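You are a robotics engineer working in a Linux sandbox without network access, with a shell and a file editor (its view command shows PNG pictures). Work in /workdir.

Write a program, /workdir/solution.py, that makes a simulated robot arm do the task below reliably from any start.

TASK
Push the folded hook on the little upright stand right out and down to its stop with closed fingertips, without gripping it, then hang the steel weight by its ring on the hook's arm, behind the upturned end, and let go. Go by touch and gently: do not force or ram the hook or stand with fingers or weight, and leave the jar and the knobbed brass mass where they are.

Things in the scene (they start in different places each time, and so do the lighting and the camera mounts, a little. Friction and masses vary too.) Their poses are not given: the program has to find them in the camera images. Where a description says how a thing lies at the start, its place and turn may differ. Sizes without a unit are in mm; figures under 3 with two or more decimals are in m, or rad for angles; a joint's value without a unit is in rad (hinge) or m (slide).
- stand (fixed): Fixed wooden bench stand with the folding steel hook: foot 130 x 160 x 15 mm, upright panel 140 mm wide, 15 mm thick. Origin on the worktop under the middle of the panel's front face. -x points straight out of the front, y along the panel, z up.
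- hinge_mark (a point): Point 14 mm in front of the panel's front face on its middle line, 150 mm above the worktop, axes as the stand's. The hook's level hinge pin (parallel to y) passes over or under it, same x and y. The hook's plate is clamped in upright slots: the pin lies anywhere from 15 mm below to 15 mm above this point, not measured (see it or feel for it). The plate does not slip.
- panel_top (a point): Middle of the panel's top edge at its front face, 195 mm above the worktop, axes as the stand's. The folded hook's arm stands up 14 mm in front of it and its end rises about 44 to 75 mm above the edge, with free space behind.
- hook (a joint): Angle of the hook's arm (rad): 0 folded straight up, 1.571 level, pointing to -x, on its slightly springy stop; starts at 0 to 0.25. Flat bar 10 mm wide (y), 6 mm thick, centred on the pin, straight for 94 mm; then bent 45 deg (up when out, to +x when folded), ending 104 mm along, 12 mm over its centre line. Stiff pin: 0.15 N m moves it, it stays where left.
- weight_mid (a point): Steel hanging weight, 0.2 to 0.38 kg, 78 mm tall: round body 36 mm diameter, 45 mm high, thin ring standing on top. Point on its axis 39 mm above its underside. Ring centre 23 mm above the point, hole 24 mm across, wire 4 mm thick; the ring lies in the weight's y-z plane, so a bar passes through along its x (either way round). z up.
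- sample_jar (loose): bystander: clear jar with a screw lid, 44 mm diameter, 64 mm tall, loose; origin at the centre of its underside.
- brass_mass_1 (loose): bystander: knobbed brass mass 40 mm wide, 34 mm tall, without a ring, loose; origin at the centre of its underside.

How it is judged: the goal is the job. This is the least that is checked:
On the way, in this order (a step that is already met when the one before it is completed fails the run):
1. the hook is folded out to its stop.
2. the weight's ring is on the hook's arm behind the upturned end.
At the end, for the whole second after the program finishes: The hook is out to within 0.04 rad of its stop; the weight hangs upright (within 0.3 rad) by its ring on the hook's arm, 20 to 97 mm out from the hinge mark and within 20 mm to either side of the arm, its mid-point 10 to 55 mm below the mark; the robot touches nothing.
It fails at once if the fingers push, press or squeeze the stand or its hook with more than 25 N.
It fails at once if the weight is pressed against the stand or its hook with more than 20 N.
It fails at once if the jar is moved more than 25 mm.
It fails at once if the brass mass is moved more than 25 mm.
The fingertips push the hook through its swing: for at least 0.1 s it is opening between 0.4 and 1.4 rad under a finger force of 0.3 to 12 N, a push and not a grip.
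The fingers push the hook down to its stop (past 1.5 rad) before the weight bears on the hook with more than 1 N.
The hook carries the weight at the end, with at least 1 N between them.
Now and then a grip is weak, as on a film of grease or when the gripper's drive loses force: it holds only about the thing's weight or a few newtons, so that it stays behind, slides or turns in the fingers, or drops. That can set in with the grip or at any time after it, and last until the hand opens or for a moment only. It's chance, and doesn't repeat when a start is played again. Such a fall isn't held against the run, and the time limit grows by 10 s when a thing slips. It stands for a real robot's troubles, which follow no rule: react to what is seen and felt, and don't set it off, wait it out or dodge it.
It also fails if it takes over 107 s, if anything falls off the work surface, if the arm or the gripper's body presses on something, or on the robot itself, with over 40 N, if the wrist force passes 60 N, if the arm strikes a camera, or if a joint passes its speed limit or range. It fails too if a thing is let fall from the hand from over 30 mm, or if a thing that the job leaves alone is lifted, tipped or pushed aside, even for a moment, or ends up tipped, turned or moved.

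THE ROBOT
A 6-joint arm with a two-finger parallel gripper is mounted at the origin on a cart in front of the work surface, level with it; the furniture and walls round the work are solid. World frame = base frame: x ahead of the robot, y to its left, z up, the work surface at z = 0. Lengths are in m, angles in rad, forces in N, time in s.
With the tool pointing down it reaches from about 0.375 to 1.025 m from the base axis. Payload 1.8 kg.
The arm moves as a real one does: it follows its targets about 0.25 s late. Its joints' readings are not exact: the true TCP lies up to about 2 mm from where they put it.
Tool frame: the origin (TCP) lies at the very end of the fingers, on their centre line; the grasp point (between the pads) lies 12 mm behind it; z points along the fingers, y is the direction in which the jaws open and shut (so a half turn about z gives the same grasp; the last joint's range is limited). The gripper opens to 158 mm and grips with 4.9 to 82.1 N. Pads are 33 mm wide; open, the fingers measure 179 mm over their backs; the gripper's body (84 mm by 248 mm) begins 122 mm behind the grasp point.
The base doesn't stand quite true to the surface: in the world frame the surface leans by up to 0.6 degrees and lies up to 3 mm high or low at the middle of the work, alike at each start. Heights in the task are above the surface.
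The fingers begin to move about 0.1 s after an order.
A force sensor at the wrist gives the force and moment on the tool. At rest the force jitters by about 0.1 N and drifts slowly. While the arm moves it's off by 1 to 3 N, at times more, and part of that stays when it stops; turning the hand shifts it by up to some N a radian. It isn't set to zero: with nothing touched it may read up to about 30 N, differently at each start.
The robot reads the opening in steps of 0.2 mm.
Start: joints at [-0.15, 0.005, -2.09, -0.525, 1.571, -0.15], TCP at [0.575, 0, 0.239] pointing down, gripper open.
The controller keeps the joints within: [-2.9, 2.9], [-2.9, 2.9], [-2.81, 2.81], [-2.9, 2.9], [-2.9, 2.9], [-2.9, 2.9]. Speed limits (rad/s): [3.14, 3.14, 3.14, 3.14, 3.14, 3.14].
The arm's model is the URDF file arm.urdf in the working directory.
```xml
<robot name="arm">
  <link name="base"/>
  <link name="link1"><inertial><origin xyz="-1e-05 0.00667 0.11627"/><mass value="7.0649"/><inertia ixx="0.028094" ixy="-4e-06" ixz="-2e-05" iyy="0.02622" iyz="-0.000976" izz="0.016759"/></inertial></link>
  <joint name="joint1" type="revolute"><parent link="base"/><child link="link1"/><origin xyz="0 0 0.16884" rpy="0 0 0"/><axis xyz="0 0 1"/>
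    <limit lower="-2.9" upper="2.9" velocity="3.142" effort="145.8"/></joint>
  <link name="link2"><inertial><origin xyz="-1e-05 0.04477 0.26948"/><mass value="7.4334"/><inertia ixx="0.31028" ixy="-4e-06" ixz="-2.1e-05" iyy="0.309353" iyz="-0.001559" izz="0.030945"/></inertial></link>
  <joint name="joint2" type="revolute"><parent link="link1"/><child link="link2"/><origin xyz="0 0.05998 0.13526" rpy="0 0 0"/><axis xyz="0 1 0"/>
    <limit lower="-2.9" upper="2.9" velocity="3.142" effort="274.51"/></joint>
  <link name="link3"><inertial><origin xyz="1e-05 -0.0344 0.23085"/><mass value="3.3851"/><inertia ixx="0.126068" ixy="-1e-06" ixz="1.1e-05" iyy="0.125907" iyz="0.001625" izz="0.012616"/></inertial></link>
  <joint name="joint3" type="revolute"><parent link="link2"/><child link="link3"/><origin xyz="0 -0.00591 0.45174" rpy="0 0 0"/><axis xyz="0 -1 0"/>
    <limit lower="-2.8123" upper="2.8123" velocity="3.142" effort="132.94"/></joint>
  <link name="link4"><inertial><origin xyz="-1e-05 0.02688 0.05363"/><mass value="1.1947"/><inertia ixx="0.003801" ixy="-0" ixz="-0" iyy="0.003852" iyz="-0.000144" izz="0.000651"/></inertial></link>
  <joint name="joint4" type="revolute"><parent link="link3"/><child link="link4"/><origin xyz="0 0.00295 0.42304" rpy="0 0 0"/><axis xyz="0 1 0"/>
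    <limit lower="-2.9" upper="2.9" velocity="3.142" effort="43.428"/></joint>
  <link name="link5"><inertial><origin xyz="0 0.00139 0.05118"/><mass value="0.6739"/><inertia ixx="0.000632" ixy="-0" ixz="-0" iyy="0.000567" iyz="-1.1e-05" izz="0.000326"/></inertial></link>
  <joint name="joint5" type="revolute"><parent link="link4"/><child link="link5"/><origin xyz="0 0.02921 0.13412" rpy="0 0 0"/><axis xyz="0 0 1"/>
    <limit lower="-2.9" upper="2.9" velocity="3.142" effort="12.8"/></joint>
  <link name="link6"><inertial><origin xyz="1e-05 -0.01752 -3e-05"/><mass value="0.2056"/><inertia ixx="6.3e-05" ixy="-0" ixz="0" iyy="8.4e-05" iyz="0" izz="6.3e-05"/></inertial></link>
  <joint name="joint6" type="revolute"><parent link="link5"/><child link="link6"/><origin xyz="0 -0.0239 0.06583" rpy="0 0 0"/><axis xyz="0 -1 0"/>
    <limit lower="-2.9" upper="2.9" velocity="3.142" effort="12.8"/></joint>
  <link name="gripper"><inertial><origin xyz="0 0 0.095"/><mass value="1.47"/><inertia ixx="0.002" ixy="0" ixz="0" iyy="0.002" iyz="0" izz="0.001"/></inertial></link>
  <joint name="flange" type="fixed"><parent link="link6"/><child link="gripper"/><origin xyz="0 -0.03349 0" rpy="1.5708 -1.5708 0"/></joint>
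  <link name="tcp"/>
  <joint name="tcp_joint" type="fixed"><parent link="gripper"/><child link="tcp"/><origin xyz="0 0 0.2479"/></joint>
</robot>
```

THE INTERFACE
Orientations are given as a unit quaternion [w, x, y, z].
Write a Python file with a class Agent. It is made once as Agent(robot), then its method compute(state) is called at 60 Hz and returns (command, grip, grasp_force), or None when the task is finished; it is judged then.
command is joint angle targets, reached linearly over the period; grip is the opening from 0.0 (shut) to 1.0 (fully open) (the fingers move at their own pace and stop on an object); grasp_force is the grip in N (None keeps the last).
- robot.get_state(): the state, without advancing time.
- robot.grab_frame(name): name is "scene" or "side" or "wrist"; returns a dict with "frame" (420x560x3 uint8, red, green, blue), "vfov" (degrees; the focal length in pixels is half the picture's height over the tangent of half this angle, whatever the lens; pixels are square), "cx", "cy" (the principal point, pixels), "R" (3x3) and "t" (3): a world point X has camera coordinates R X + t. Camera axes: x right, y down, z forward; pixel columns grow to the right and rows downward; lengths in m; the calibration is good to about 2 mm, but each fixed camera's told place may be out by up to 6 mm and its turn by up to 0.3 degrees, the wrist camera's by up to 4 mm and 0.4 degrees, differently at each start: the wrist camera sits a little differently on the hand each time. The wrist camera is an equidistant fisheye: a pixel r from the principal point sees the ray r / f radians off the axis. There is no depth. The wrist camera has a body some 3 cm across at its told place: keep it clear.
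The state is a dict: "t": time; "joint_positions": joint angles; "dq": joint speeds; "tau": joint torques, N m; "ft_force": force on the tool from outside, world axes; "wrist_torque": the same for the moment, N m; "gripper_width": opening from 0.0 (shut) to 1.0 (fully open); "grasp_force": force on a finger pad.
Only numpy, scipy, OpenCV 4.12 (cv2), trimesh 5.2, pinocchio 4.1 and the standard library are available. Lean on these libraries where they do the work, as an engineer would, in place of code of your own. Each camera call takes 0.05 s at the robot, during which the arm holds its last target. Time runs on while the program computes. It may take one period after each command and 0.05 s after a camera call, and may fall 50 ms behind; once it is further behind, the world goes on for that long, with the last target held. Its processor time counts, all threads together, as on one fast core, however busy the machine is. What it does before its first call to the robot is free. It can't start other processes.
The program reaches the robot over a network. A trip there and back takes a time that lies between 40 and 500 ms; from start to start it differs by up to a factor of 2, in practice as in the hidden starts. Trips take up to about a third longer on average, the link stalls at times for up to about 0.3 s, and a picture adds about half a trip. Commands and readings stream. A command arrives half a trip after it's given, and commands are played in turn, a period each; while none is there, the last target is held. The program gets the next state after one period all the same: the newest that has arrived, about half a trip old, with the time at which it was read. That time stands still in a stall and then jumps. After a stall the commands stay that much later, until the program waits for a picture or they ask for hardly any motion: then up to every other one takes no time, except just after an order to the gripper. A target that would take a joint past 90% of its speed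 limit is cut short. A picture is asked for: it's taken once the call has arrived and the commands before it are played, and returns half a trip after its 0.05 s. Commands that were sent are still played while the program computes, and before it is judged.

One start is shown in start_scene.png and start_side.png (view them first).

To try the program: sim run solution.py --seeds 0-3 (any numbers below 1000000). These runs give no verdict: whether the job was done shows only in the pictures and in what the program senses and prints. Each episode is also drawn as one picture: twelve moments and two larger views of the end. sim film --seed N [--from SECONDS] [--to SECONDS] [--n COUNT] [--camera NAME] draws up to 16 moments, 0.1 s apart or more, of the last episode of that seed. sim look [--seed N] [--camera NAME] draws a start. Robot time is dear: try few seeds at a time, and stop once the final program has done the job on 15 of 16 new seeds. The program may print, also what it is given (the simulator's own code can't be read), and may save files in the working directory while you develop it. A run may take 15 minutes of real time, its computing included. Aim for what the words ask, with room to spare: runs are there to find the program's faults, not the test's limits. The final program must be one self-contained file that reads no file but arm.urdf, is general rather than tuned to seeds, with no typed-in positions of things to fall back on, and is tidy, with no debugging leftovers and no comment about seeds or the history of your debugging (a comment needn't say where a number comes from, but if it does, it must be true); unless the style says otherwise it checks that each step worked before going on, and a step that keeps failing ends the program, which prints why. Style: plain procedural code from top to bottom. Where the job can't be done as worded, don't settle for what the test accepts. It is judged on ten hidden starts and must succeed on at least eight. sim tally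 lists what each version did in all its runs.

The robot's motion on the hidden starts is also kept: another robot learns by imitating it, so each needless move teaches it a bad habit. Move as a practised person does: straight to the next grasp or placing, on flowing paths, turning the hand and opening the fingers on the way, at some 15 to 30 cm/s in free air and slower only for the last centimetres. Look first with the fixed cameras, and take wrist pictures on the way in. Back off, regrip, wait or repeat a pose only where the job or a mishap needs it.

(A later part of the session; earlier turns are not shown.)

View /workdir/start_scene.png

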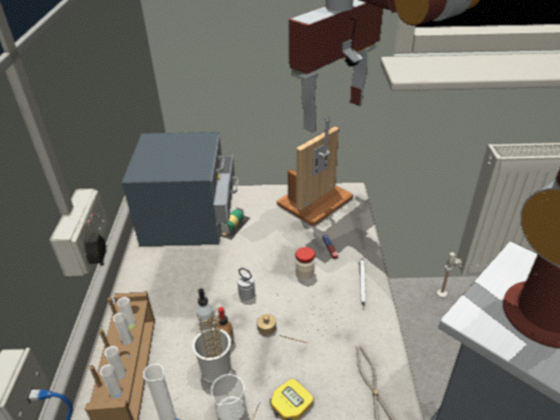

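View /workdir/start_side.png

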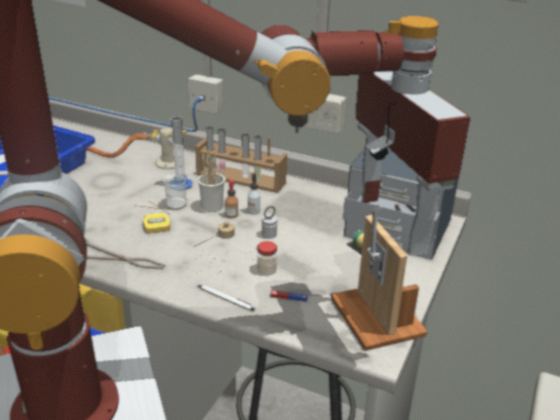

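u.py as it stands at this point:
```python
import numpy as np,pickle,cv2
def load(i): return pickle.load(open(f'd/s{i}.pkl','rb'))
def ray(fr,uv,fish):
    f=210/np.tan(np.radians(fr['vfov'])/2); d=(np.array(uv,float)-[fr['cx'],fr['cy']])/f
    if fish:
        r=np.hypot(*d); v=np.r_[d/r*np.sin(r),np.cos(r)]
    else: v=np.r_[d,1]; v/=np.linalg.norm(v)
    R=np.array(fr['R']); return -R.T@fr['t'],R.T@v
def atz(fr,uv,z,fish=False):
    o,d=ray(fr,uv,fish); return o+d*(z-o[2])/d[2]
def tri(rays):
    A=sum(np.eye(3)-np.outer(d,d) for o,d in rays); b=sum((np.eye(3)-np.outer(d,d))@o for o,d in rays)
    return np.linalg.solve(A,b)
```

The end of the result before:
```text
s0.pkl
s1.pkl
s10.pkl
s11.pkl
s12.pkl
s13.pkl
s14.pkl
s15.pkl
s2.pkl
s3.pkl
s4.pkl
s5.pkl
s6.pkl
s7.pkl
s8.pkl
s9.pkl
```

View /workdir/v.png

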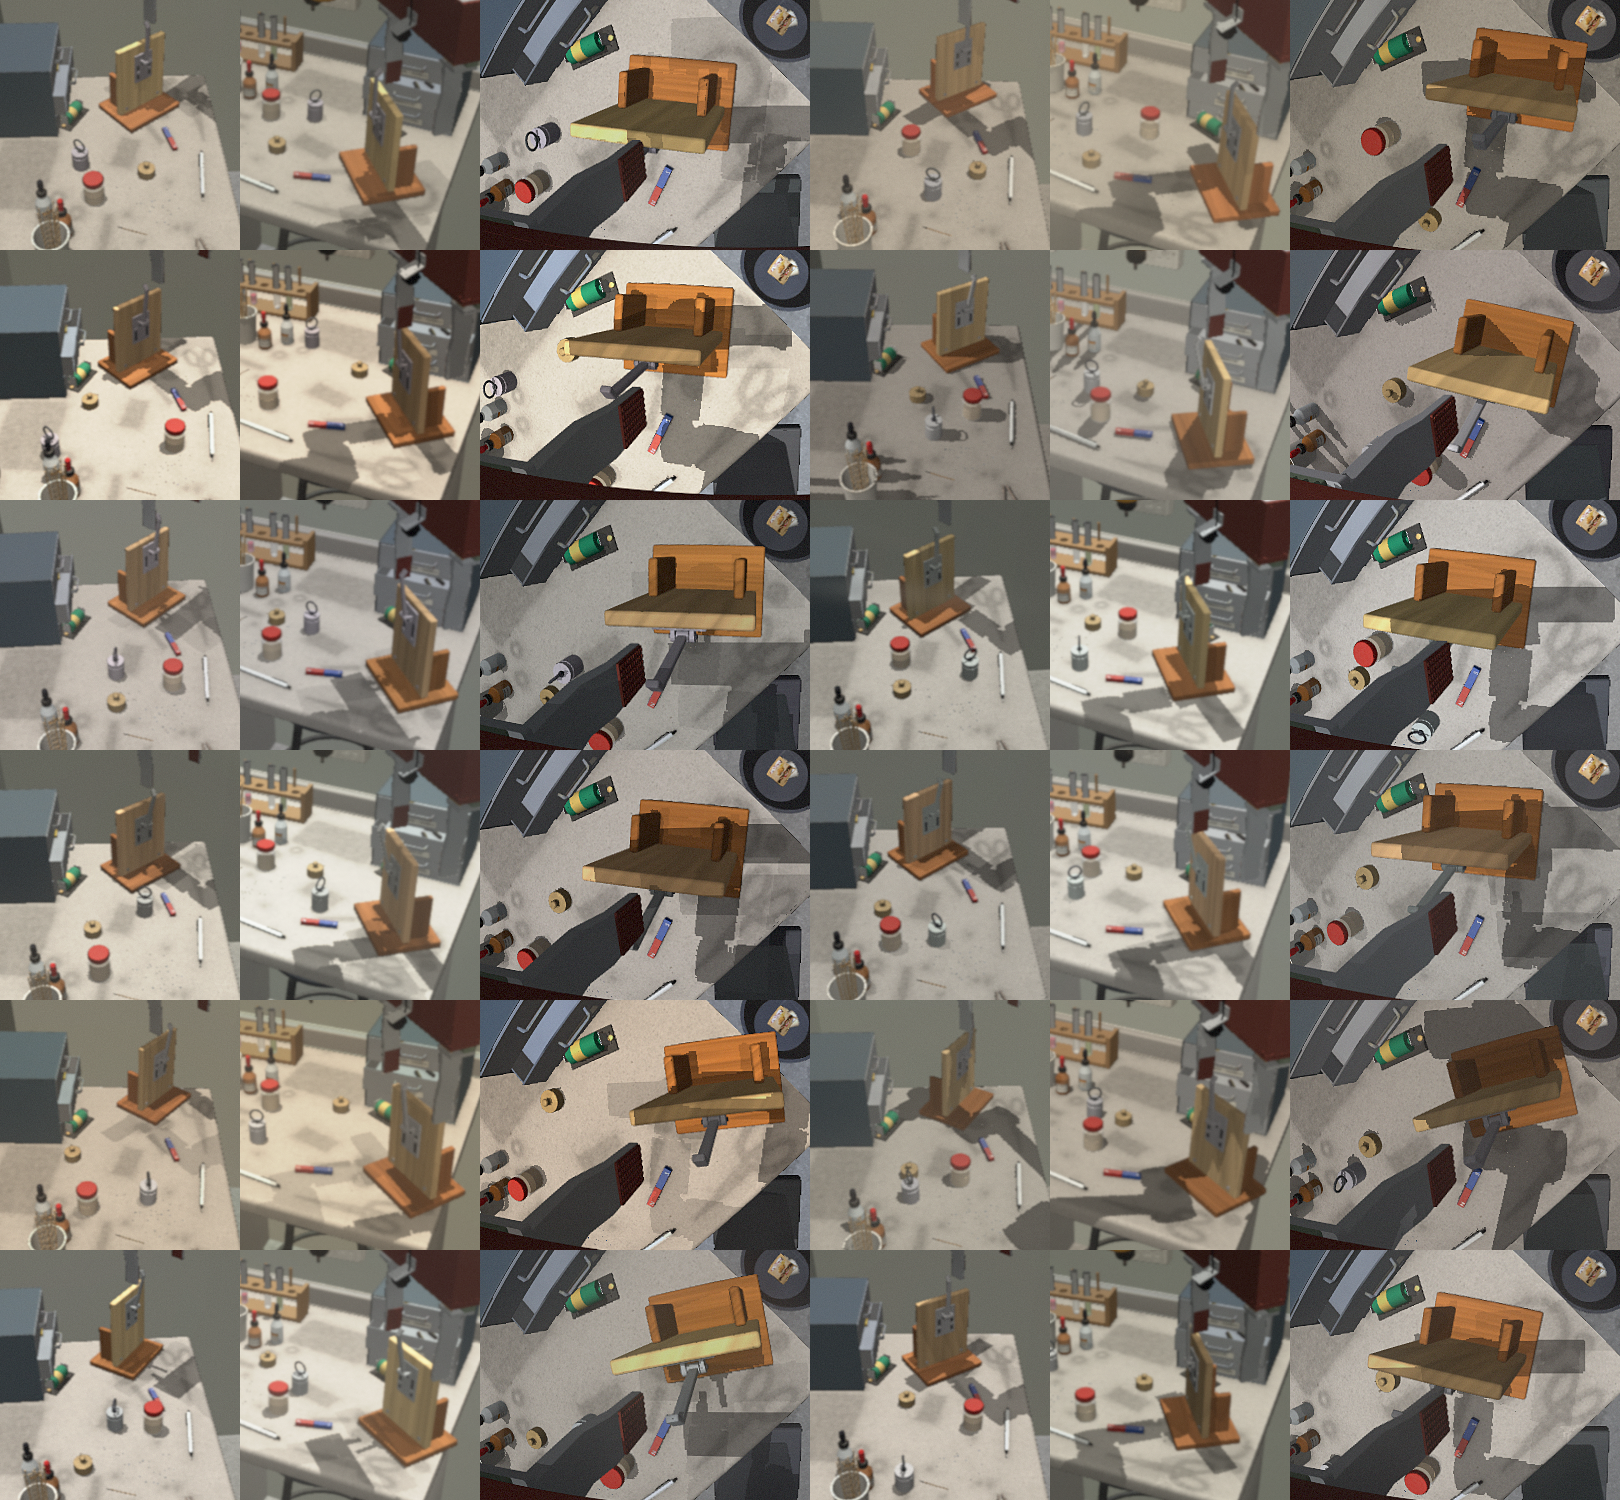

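```bash
cd /workdir; cat >> u.py <<'E'
def proj(fr,P,fish):
    f=210/np.tan(np.radians(fr['vfov'])/2); c=np.asarray(P)@np.array(fr['R']).T+fr['t']
    if fish:
        r=np.hypot(c[...,0],c[...,1]); k=np.arctan2(r,c[...,2])/np.maximum(r,1e-9)
    else: k=1/c[...,2]
    return c[...,:2]*k[...,None]*f+[fr['cx'],fr['cy']]
E
python3 -c "
from u import *
np.set_printoptions(precision=4,suppress=True)
o=load(1)
W=lambda x,y:((x-1200)/3-1/3,(y-630)/3+100-1/3)
S=lambda x,y:(x/3+170-1/3,(y-630)/3+110-1/3)
D=lambda x,y:((x-600)/3+230-1/3,(y-630)/3+130-1/3)
for p in [(1408,982),(1420,1018),(1765,860),(1775,895)]: print('top',atz(o['wrist'],W(*p),.195,True))
for p in [(1560,775),(1848,677),(1924,928)]: print('foot',atz(o['wrist'],W(*p),.015,True))
for p in [(1522,812),(1546,805),(1735,733),(1758,726),(1790,835),(1770,840)]: print('brace',[atz(o['wrist'],W(*p),z,True) for z in(.08,.095)])
print('braceh',tri([ray(o['wrist'],W(1522,812),True),ray(o['scene'],S(265,845),False)]))
print('weight',tri([ray(o['scene'],S(105,1025),False),ray(o['side'],D(870,800),False)]))
print('pad',atz(o['wrist'],W(1673,1012),.239,True),atz(o['wrist'],W(1686,1110),.239,True))
xs,ys=np.meshgrid(np.arange(1.0,0.2,-.001),np.arange(.7,-.15,-.001),indexing='ij')
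ims=[]
for n in ('scene','side'):
    uv=proj(o[n],np.dstack([xs,ys,0*xs]),False).astype('f4'); im=cv2.remap(o[n]['frame'],uv[...,0],uv[...,1],1)
    for k in range(0,800,100): cv2.line(im,(0,k),(850,k),(0,255,255)); cv2.putText(im,'%.1f'%(1-k/1000),(0,k+12),0,.4,(255,255,0))
    for k in range(0,850,100): cv2.line(im,(k,0),(k,800),(0,255,255)); cv2.putText(im,'%.1f'%(.7-k/1000),(k,790),0,.4,(255,255,0))
    ims.append(im)
cv2.imwrite('v.png',np.hstack(ims)[...,::-1])
"
```

View /workdir/v.png

```text
top [0.5785 0.2021 0.195 ]
top [0.5659 0.1992 0.195 ]
top [0.616  0.0691 0.195 ]
top [0.6057 0.0666 0.195 ]
foot [0.6358 0.2287 0.015 ]
foot [0.6754 0.078  0.015 ]
foot [0.5565 0.0444 0.015 ]
brace [array([0.6235, 0.2151, 0.08  ]), array([0.6247, 0.2064, 0.095 ])]
brace [array([0.626 , 0.2024, 0.08  ]), array([0.6271, 0.1942, 0.095 ])]
brace [array([0.6518, 0.113 , 0.08  ]), array([0.6519, 0.1082, 0.095 ])]
brace [array([0.6542, 0.1031, 0.08  ]), array([0.6543, 0.0987, 0.095 ])]
brace [array([0.6095, 0.091 , 0.08  ]), array([0.6113, 0.0871, 0.095 ])]
brace [array([0.6076, 0.0996, 0.08  ]), array([0.6095, 0.0954, 0.095 ])]
braceh [0.6248 0.2019 0.1019]
weight [0.617  0.372  0.0319]
pad [0.5838 0.0839 0.239 ] [0.5568 0.0834 0.239 ]
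```

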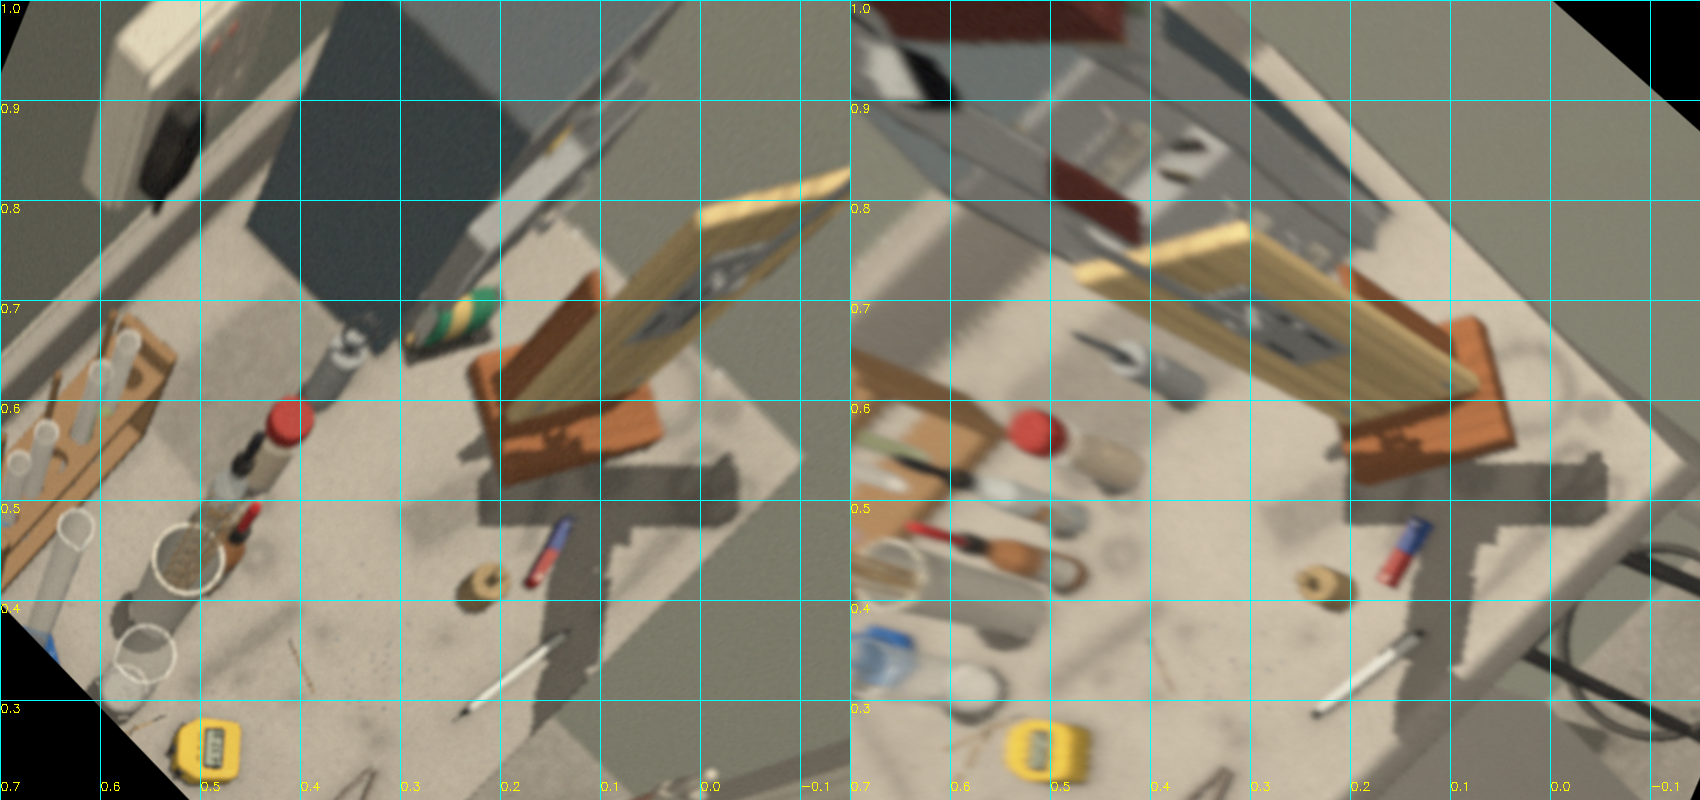

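```bash
cd /workdir; python3 -c "
from u import *
o=load(1)
a=cv2.resize(o['scene']['frame'][100:400,90:290],None,fx=4,fy=4,interpolation=cv2.INTER_CUBIC)
b=cv2.resize(o['side']['frame'][40:340,130:480],None,fx=4,fy=4,interpolation=cv2.INTER_CUBIC)
cv2.imwrite('v.png',np.hstack([a,b])[...,::-1])
"
```

View /workdir/v.png

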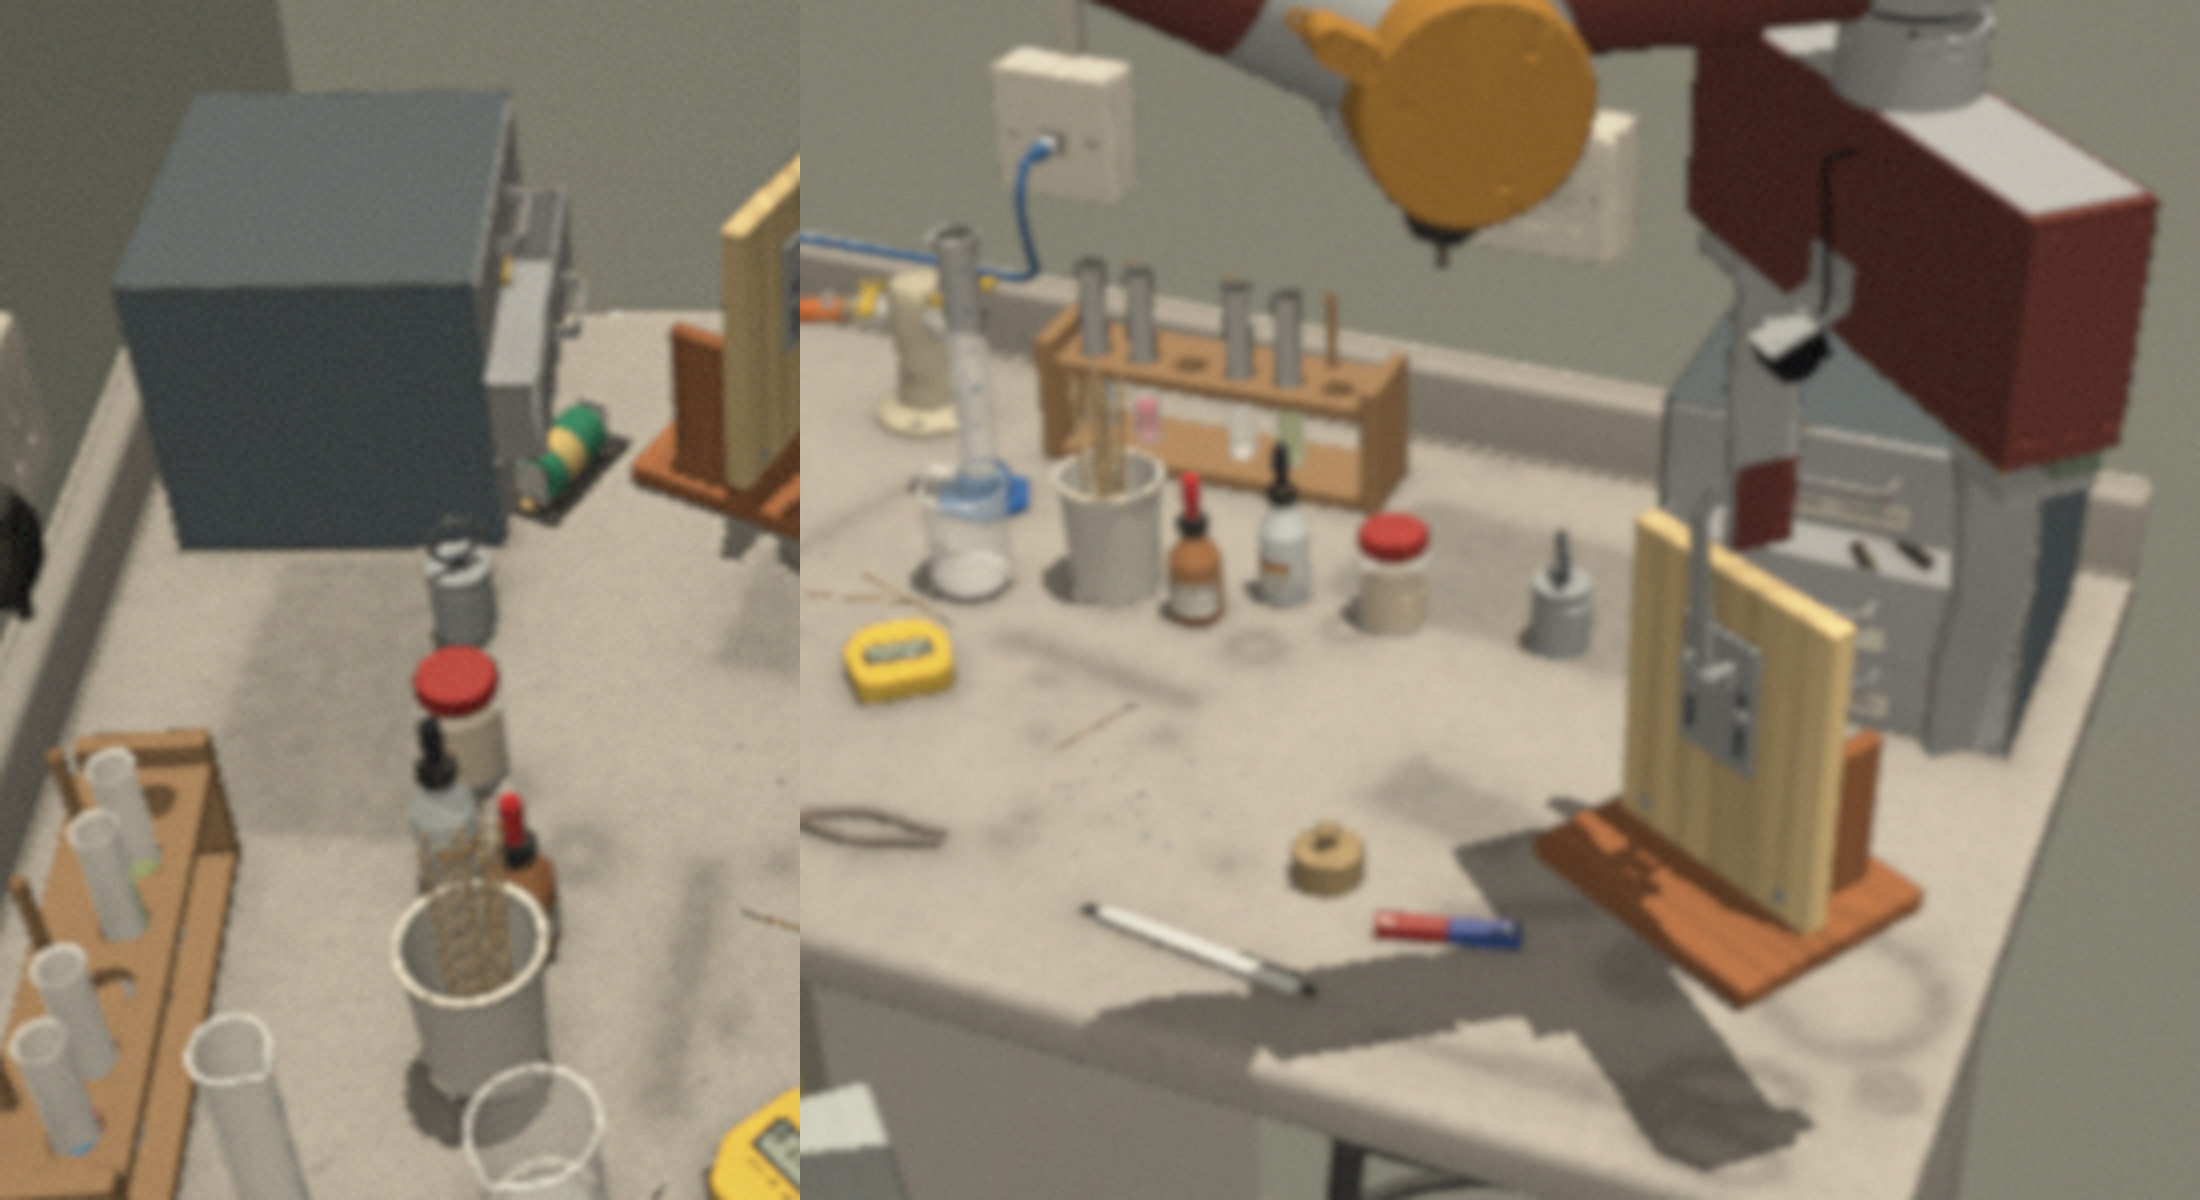

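```bash
cd /workdir; python3 -c "
from u import *
np.set_printoptions(precision=4,suppress=True)
o=load(1)
S=lambda x,y:(x/4+90-.4,y/4+100-.4)
D=lambda x,y:((x-800)/4+130-.4,y/4+40-.4)
def h(fr,b,t):
    B=atz(fr,b,0); o_,d=ray(fr,t,False); s=((B-o_)[:2]@d[:2])/(d[:2]@d[:2]); return B,o_+s*d
print(h(o['scene'],S(503,543),S(472,287)))
print(h(o['scene'],S(182,548),S(117,290)))
print('drawer',atz(o['scene'],S(490,385),.11),atz(o['scene'],S(535,385),.11))
print('cyl',h(o['side'],D(985,495),D(955,238)))
print('bottle',h(o['side'],D(1285,590),D(1281,445)))
print('cup',h(o['side'],D(1115,580),D(1100,370)))
s=cv2.resize
print('cam',tri([ray(o['side'],D(1790,360),False),ray(o['scene'],(355,47),False)]))
print(atz(o['scene'],S(510,95),.175))
"
```

```text
(array([ 0.6454,  0.3225, -0.    ]), array([0.6453, 0.3224, 0.1797]))
(array([0.7751, 0.4537, 0.    ]), array([0.7746, 0.4528, 0.1804]))
drawer [0.6486 0.3161 0.11  ] [0.631 0.299 0.11 ]
cyl (array([0.3441, 0.6687, 0.    ]), array([0.3454, 0.6684, 0.1813]))
bottle (array([0.4831, 0.4815, 0.    ]), array([0.4851, 0.4808, 0.101 ]))
cup (array([0.3912, 0.5347, 0.    ]), array([0.394 , 0.534 , 0.1447]))
cam [ 0.5344 -0.0064  0.3798]
[0.7931 0.1739 0.175 ]
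```

```bash
cd /workdir; python3 -c "
from u import *
rows=[]
for i in (1,5,10,13):
    o=load(i); r=[]
    for n in ('scene','side','wrist'):
        L=np.log(o[n]['frame'].astype('f4')+8)
        br=L.sum(2); m=br>np.percentile(br,70); w=np.median(L[m],0); L=L-w
        a=L[...,0]-L[...,2]; b=L[...,1]-L[...,2]
        r.append(np.clip(np.dstack([a*200+100,b*300+100,L.mean(2)*100+200]),0,255))
    rows.append(np.hstack(r))
cv2.imwrite('v.png',np.vstack(rows).astype('u1')[...,::-1])
"
```

View /workdir/v.png

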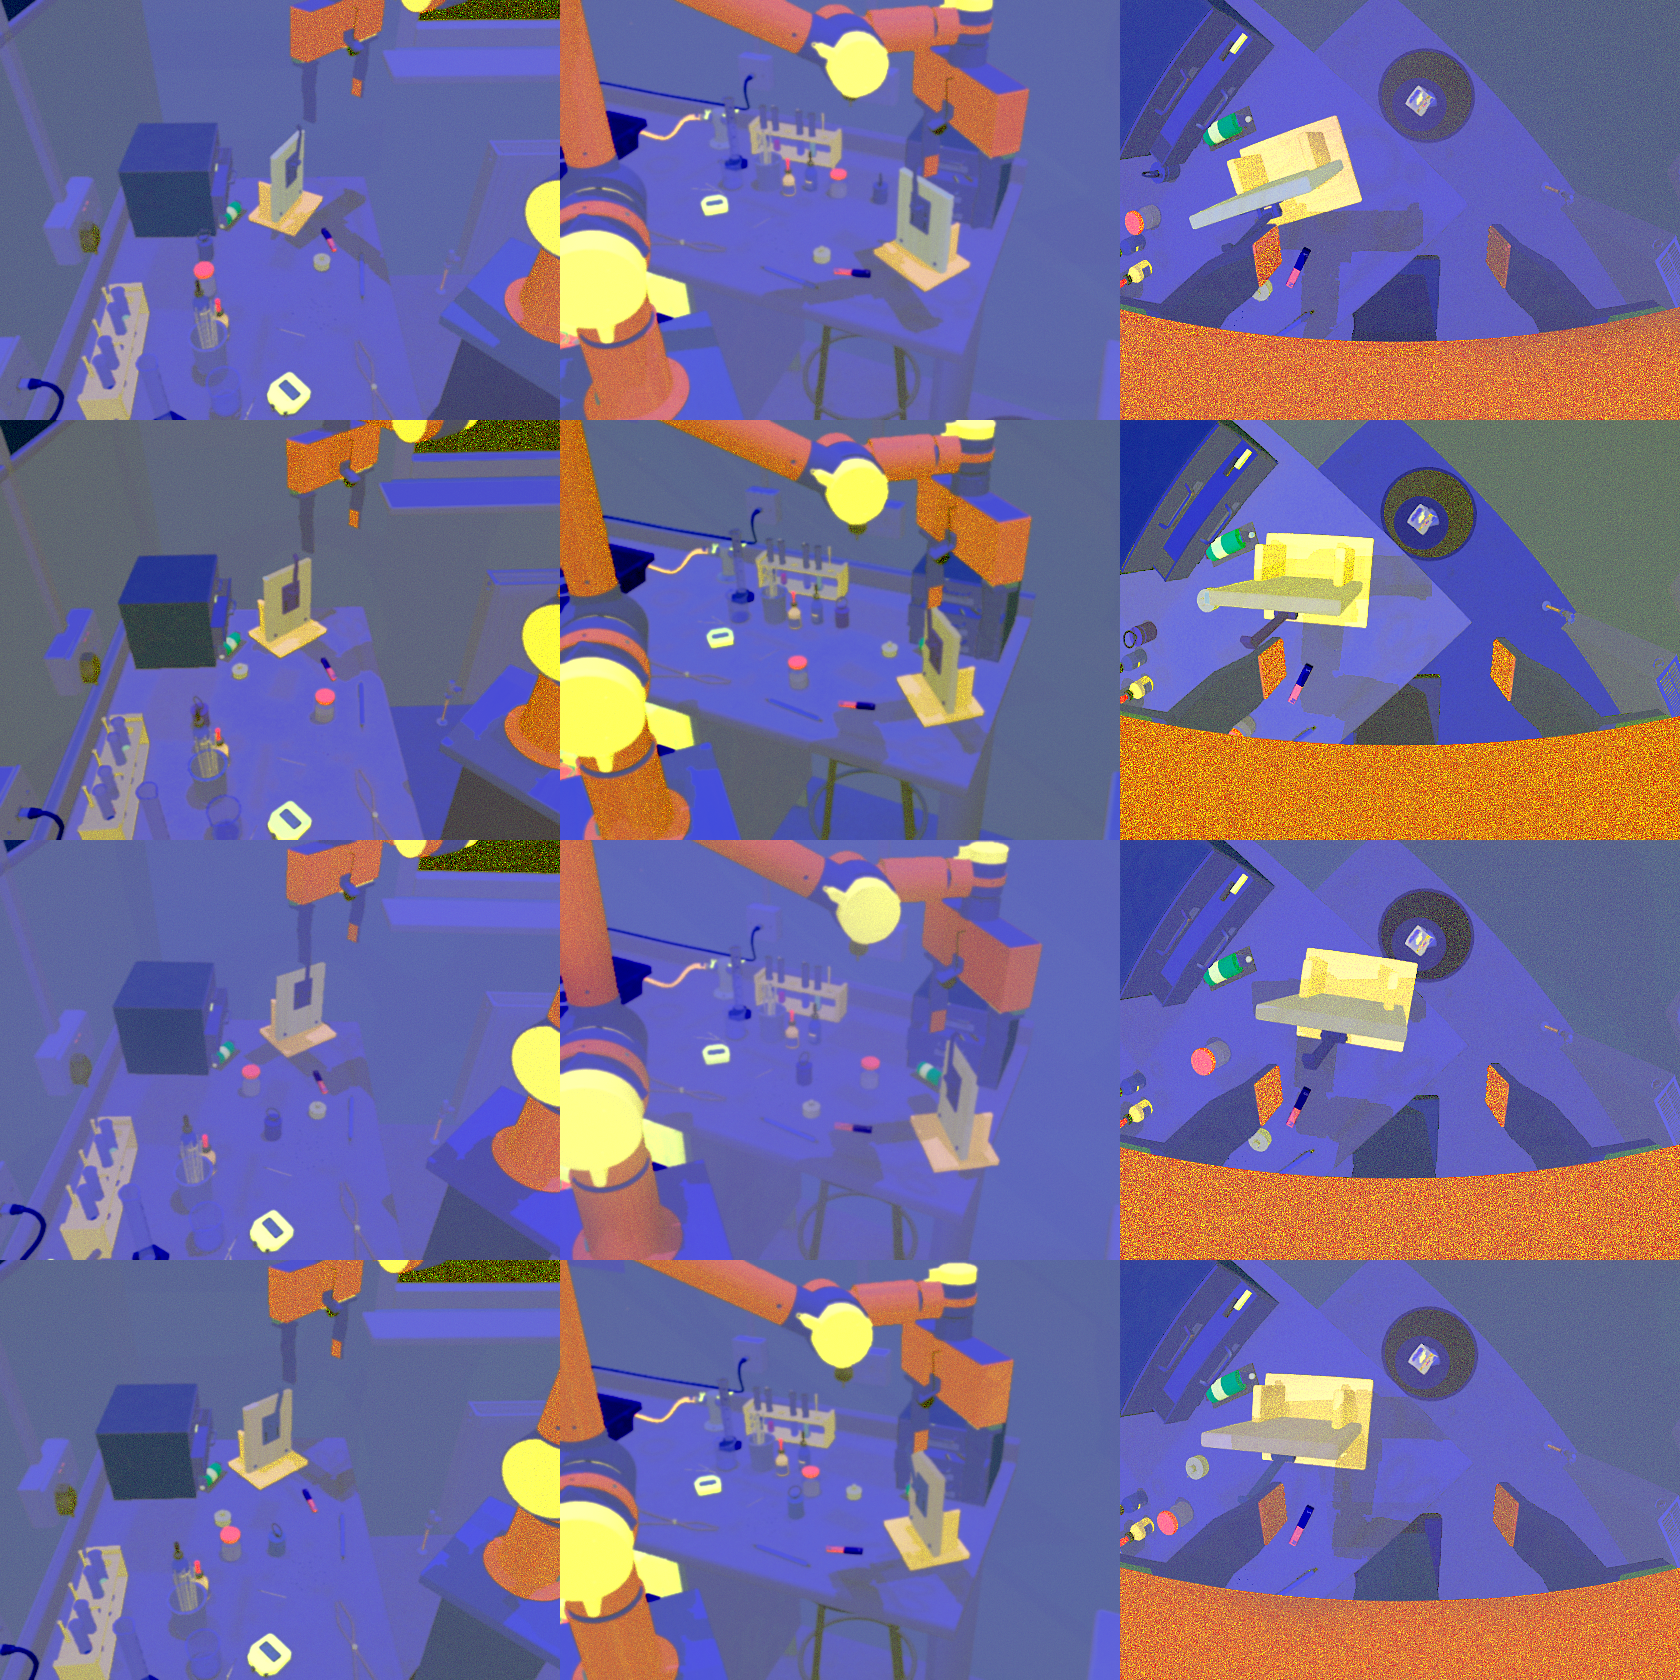

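```bash
cd /workdir; cat > vis.py <<'E'
import itertools
import cv2
import numpy as np
from scipy.spatial.transform import Rotation

def rot(axis, angle):
    return Rotation.from_rotvec(np.eye(3)["xyz".index(axis)] * angle).as_matrix()

def make_view(shot, fisheye):
    rgb = shot["frame"].astype(np.float32)
    log = np.log(cv2.GaussianBlur(rgb, (0, 0), 0.7) + 8)
    few = log[::6, ::6].reshape(-1, 3)
    log -= np.median(few[few.sum(1) > np.percentile(few.sum(1), 70)], axis=0)
    R, t = np.array(shot["R"]), np.array(shot["t"])
    return dict(R=R, t=t, eye=-R.T @ t, fisheye=fisheye, centre=np.array([shot["cx"], shot["cy"]]),
                f=rgb.shape[0] / 2 / np.tan(np.radians(shot["vfov"]) / 2), rgb=rgb,
                light=log.mean(2), red=log[..., 0] - log[..., 2], green=log[..., 1] - log[..., 2])

def project(view, points):
    c = points @ view["R"].T + view["t"]
    if view["fisheye"]:
        r = np.maximum(np.hypot(c[..., 0], c[..., 1]), 1e-9)
        scale = np.arctan2(r, c[..., 2]) / r
    else:
        scale = 1 / c[..., 2]
    return c[..., :2] * scale[..., None] * view["f"] + view["centre"]

def sample(image, uv, outside=0.0):
    flat = uv.reshape(-1, 2).astype(np.float32)
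    n=len(flat)
    flat = np.resize(flat, (-(-n // 1024), 1024, 2))
    out = cv2.remap(image, flat, None, cv2.INTER_LINEAR, borderValue=(outside,) * 4)
    return out.reshape((-1,) + image.shape[2:])[:n].reshape(uv.shape[:-1] + image.shape[2:])

def box_edges(lo, hi, step):
    points, tangents = [], []
    for k in range(3):
        i, j = (k + 1) % 3, (k + 2) % 3
        n = max(2, int((hi[k] - lo[k]) / step))
        for a, b in itertools.product((lo[i], hi[i]), (lo[j], hi[j])):
            p = np.zeros((n, 3))
            p[:, i], p[:, j], p[:, k] = a, b, lo[k] + (np.arange(n) + 0.5) / n * (hi[k] - lo[k])
            points.append(p)
            tangents.append(np.tile(np.eye(3)[k], (n, 1)))
    return np.vstack(points), np.vstack(tangents)

def blocked(points, eye, boxes, behind=False):
    d = eye - points
    d = d / np.linalg.norm(d, axis=-1, keepdims=True) + 1e-12
    hit = np.zeros(len(points), bool)
    for lo, hi in boxes:
        a, b = (np.add(lo, 2e-4) - points) / d, (np.add(hi, -2e-4) - points) / d
        near, far = np.minimum(a, b).max(1), np.maximum(a, b).min(1)
        hit |= (near < far) & (behind | (far > 0))
    return hit
E
cat > t1.py <<'E'
from vis import *
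from u import load
import time
PANEL=((0,-.07,.015),(.015,.07,.195)); FOOT=((-.055,-.08,0),(.075,.08,.015))
def wood(v):
    return ((v['red']>.35)&(v['green']>.25)&(v['green']>.35*v['red'])).astype('f4')
def coarse(views):
    masks=[cv2.GaussianBlur(wood(v),(0,0),2) for v in views]
    g=np.mgrid[.35:1:.01,-.5:.6:.01].reshape(2,-1).T
    col=np.array([[0,0,z] for z in (.01,.04,.07,.1,.13,.16,.185)])
    P=np.c_[g,0*g[:,0]][:,None]+col
    s=sum(sample(m,project(v,P)).mean(1) for m,v in zip(masks,views))
    c=g[s>.9*s.max()].mean(0)
    inside=np.array([[.007,y,z] for y in(-.062,-.035,.035,.062) for z in (.05,.12,.188)]+[[x,y,.012] for x in(-.047,.01,.067) for y in(-.072,0,.072)])
    G=np.mgrid[-.042:.043:.006,-.042:.043:.006].reshape(2,-1).T+c
    best=(0,)
    for yaw in np.arctan2(c[1],c[0])+np.radians(np.arange(-80,81,5)):
        P=np.c_[G,0*G[:,0]][:,None]+inside@rot('z',yaw).T
        s=sum(sample(m,project(v,P)).mean(1) for m,v in zip(masks,views))
        if s.max()>best[0]: best=(s.max(),*G[s.argmax()],yaw)
    return best
if __name__=='__main__':
  ims=[]
  for i in range(16):
    o=load(i); t=time.time(); views=[make_view(o[n],n=='wrist') for n in('scene','side','wrist')]
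    b=coarse(views); print(i,np.round(b,3),time.time()-t)
    # rectified front face
    ys,zs=np.meshgrid(np.arange(.09,-.09,-.0005),np.arange(.28,.08,-.0005))
    P=np.dstack([0*ys-.003,ys,zs])@rot('z',b[3]).T+[b[1],b[2],0]
    ims.append(sample(views[0]['rgb'],project(views[0],P)))
  cv2.imwrite('v.png',np.vstack([np.hstack(ims[k:k+4]) for k in range(0,16,4)])[...,::-1])
E
python3 t1.py
```

View /workdir/v.png

```text
0 [1.134 0.613 0.046 0.007] 0.05348825454711914
1 [1.241 0.593 0.117 0.379] 0.04687333106994629
2 [ 1.25   0.608  0.044 -0.598] 0.04588937759399414
3 [1.243 0.597 0.038 0.526] 0.044824838638305664
4 [1.081 0.554 0.078 0.681] 0.04560661315917969
5 [ 1.246  0.633  0.089 -0.606] 0.04494643211364746
6 [1.215 0.61  0.052 0.19 ] 0.04551410675048828
7 [1.038 0.584 0.082 0.064] 0.04605460166931152
8 [1.131 0.599 0.035 0.055] 0.0459752082824707
9 [1.114 0.609 0.057 0.199] 0.04528498649597168
10 [0.981 0.616 0.046 0.007] 0.04583144187927246
11 [1.043 0.58  0.118 0.182] 0.04609847068786621
12 [1.29  0.581 0.11  0.026] 0.046459197998046875
13 [ 1.14   0.631  0.087 -0.6  ] 0.046103715896606445
14 [ 0.929  0.636  0.057 -0.151] 0.04775428771972656
15 [ 1.168  0.607  0.095 -0.583] 0.045388221740722656
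[ WARN:0@1.108] global loadsave.cpp:1063 imwrite_ Unsupported depth image for selected encoder is fallbacked to CV_8U.
```

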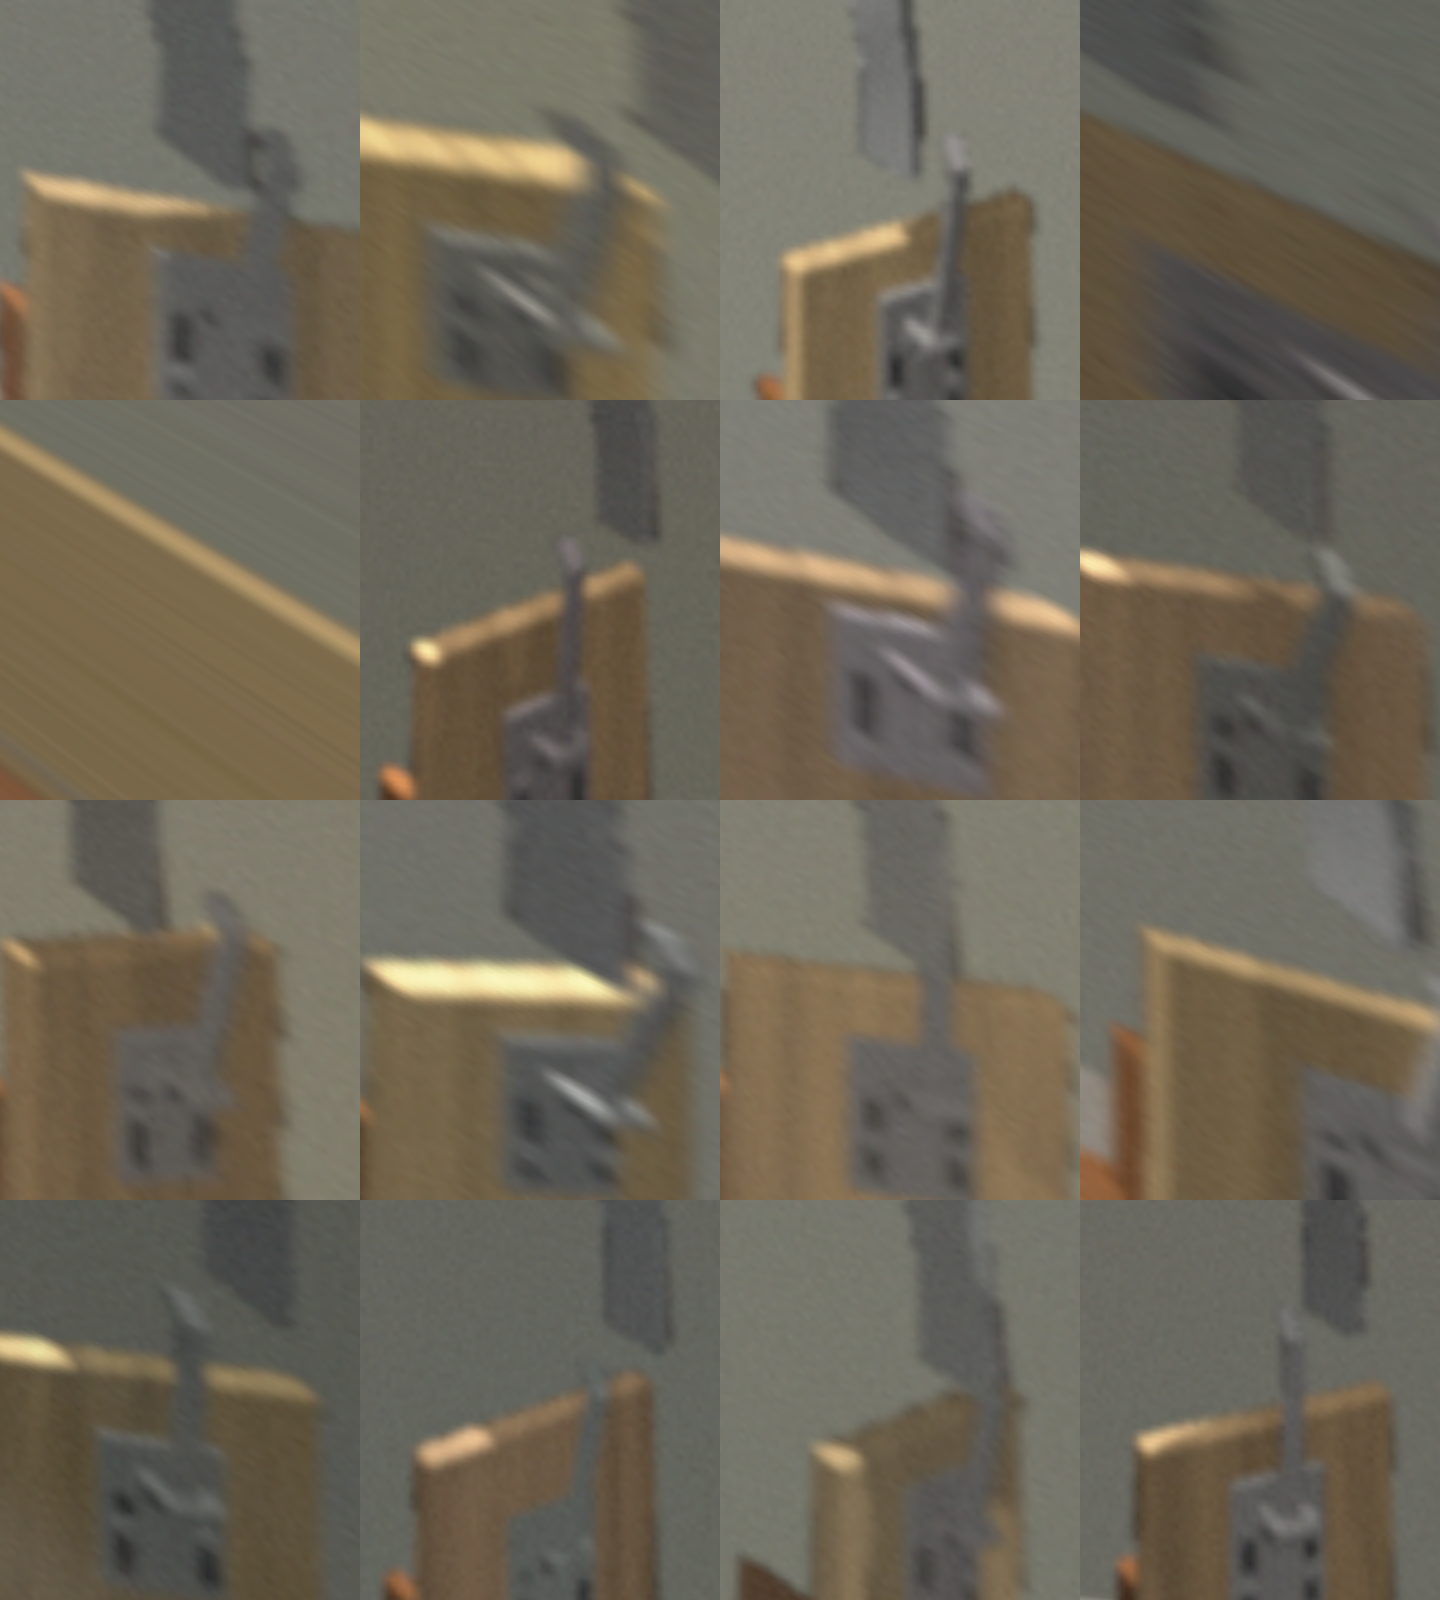

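```bash
cd /workdir; cat > t2.py <<'E'
from vis import *
from u import load
rows=[]
for i in range(16):
    o=load(i); r=[]
    for n in('scene','side','wrist'):
        v=make_view(o[n],n=='wrist')
        m=((v['red']>.16)&(v['green']>.1)&(v['green']>.3*v['red']))
        im=v['rgb'].copy()*.5; im[m]=np.c_[v['red'][m]*300,v['red'][m]*0+120,v['green'][m]*400]
        r.append({'scene':im[100:300,150:390],'side':im[150:350,240:460],'wrist':im[80:280,0:330]}[n])
    rows.append(np.hstack(r))
cv2.imwrite('v.png',np.hstack([np.vstack(rows[:8]),np.vstack(rows[8:])])[...,::-1])
E
python3 t2.py
```

View /workdir/v.png

```text
[ WARN:0@0.638] global loadsave.cpp:1063 imwrite_ Unsupported depth image for selected encoder is fallbacked to CV_8U.
```

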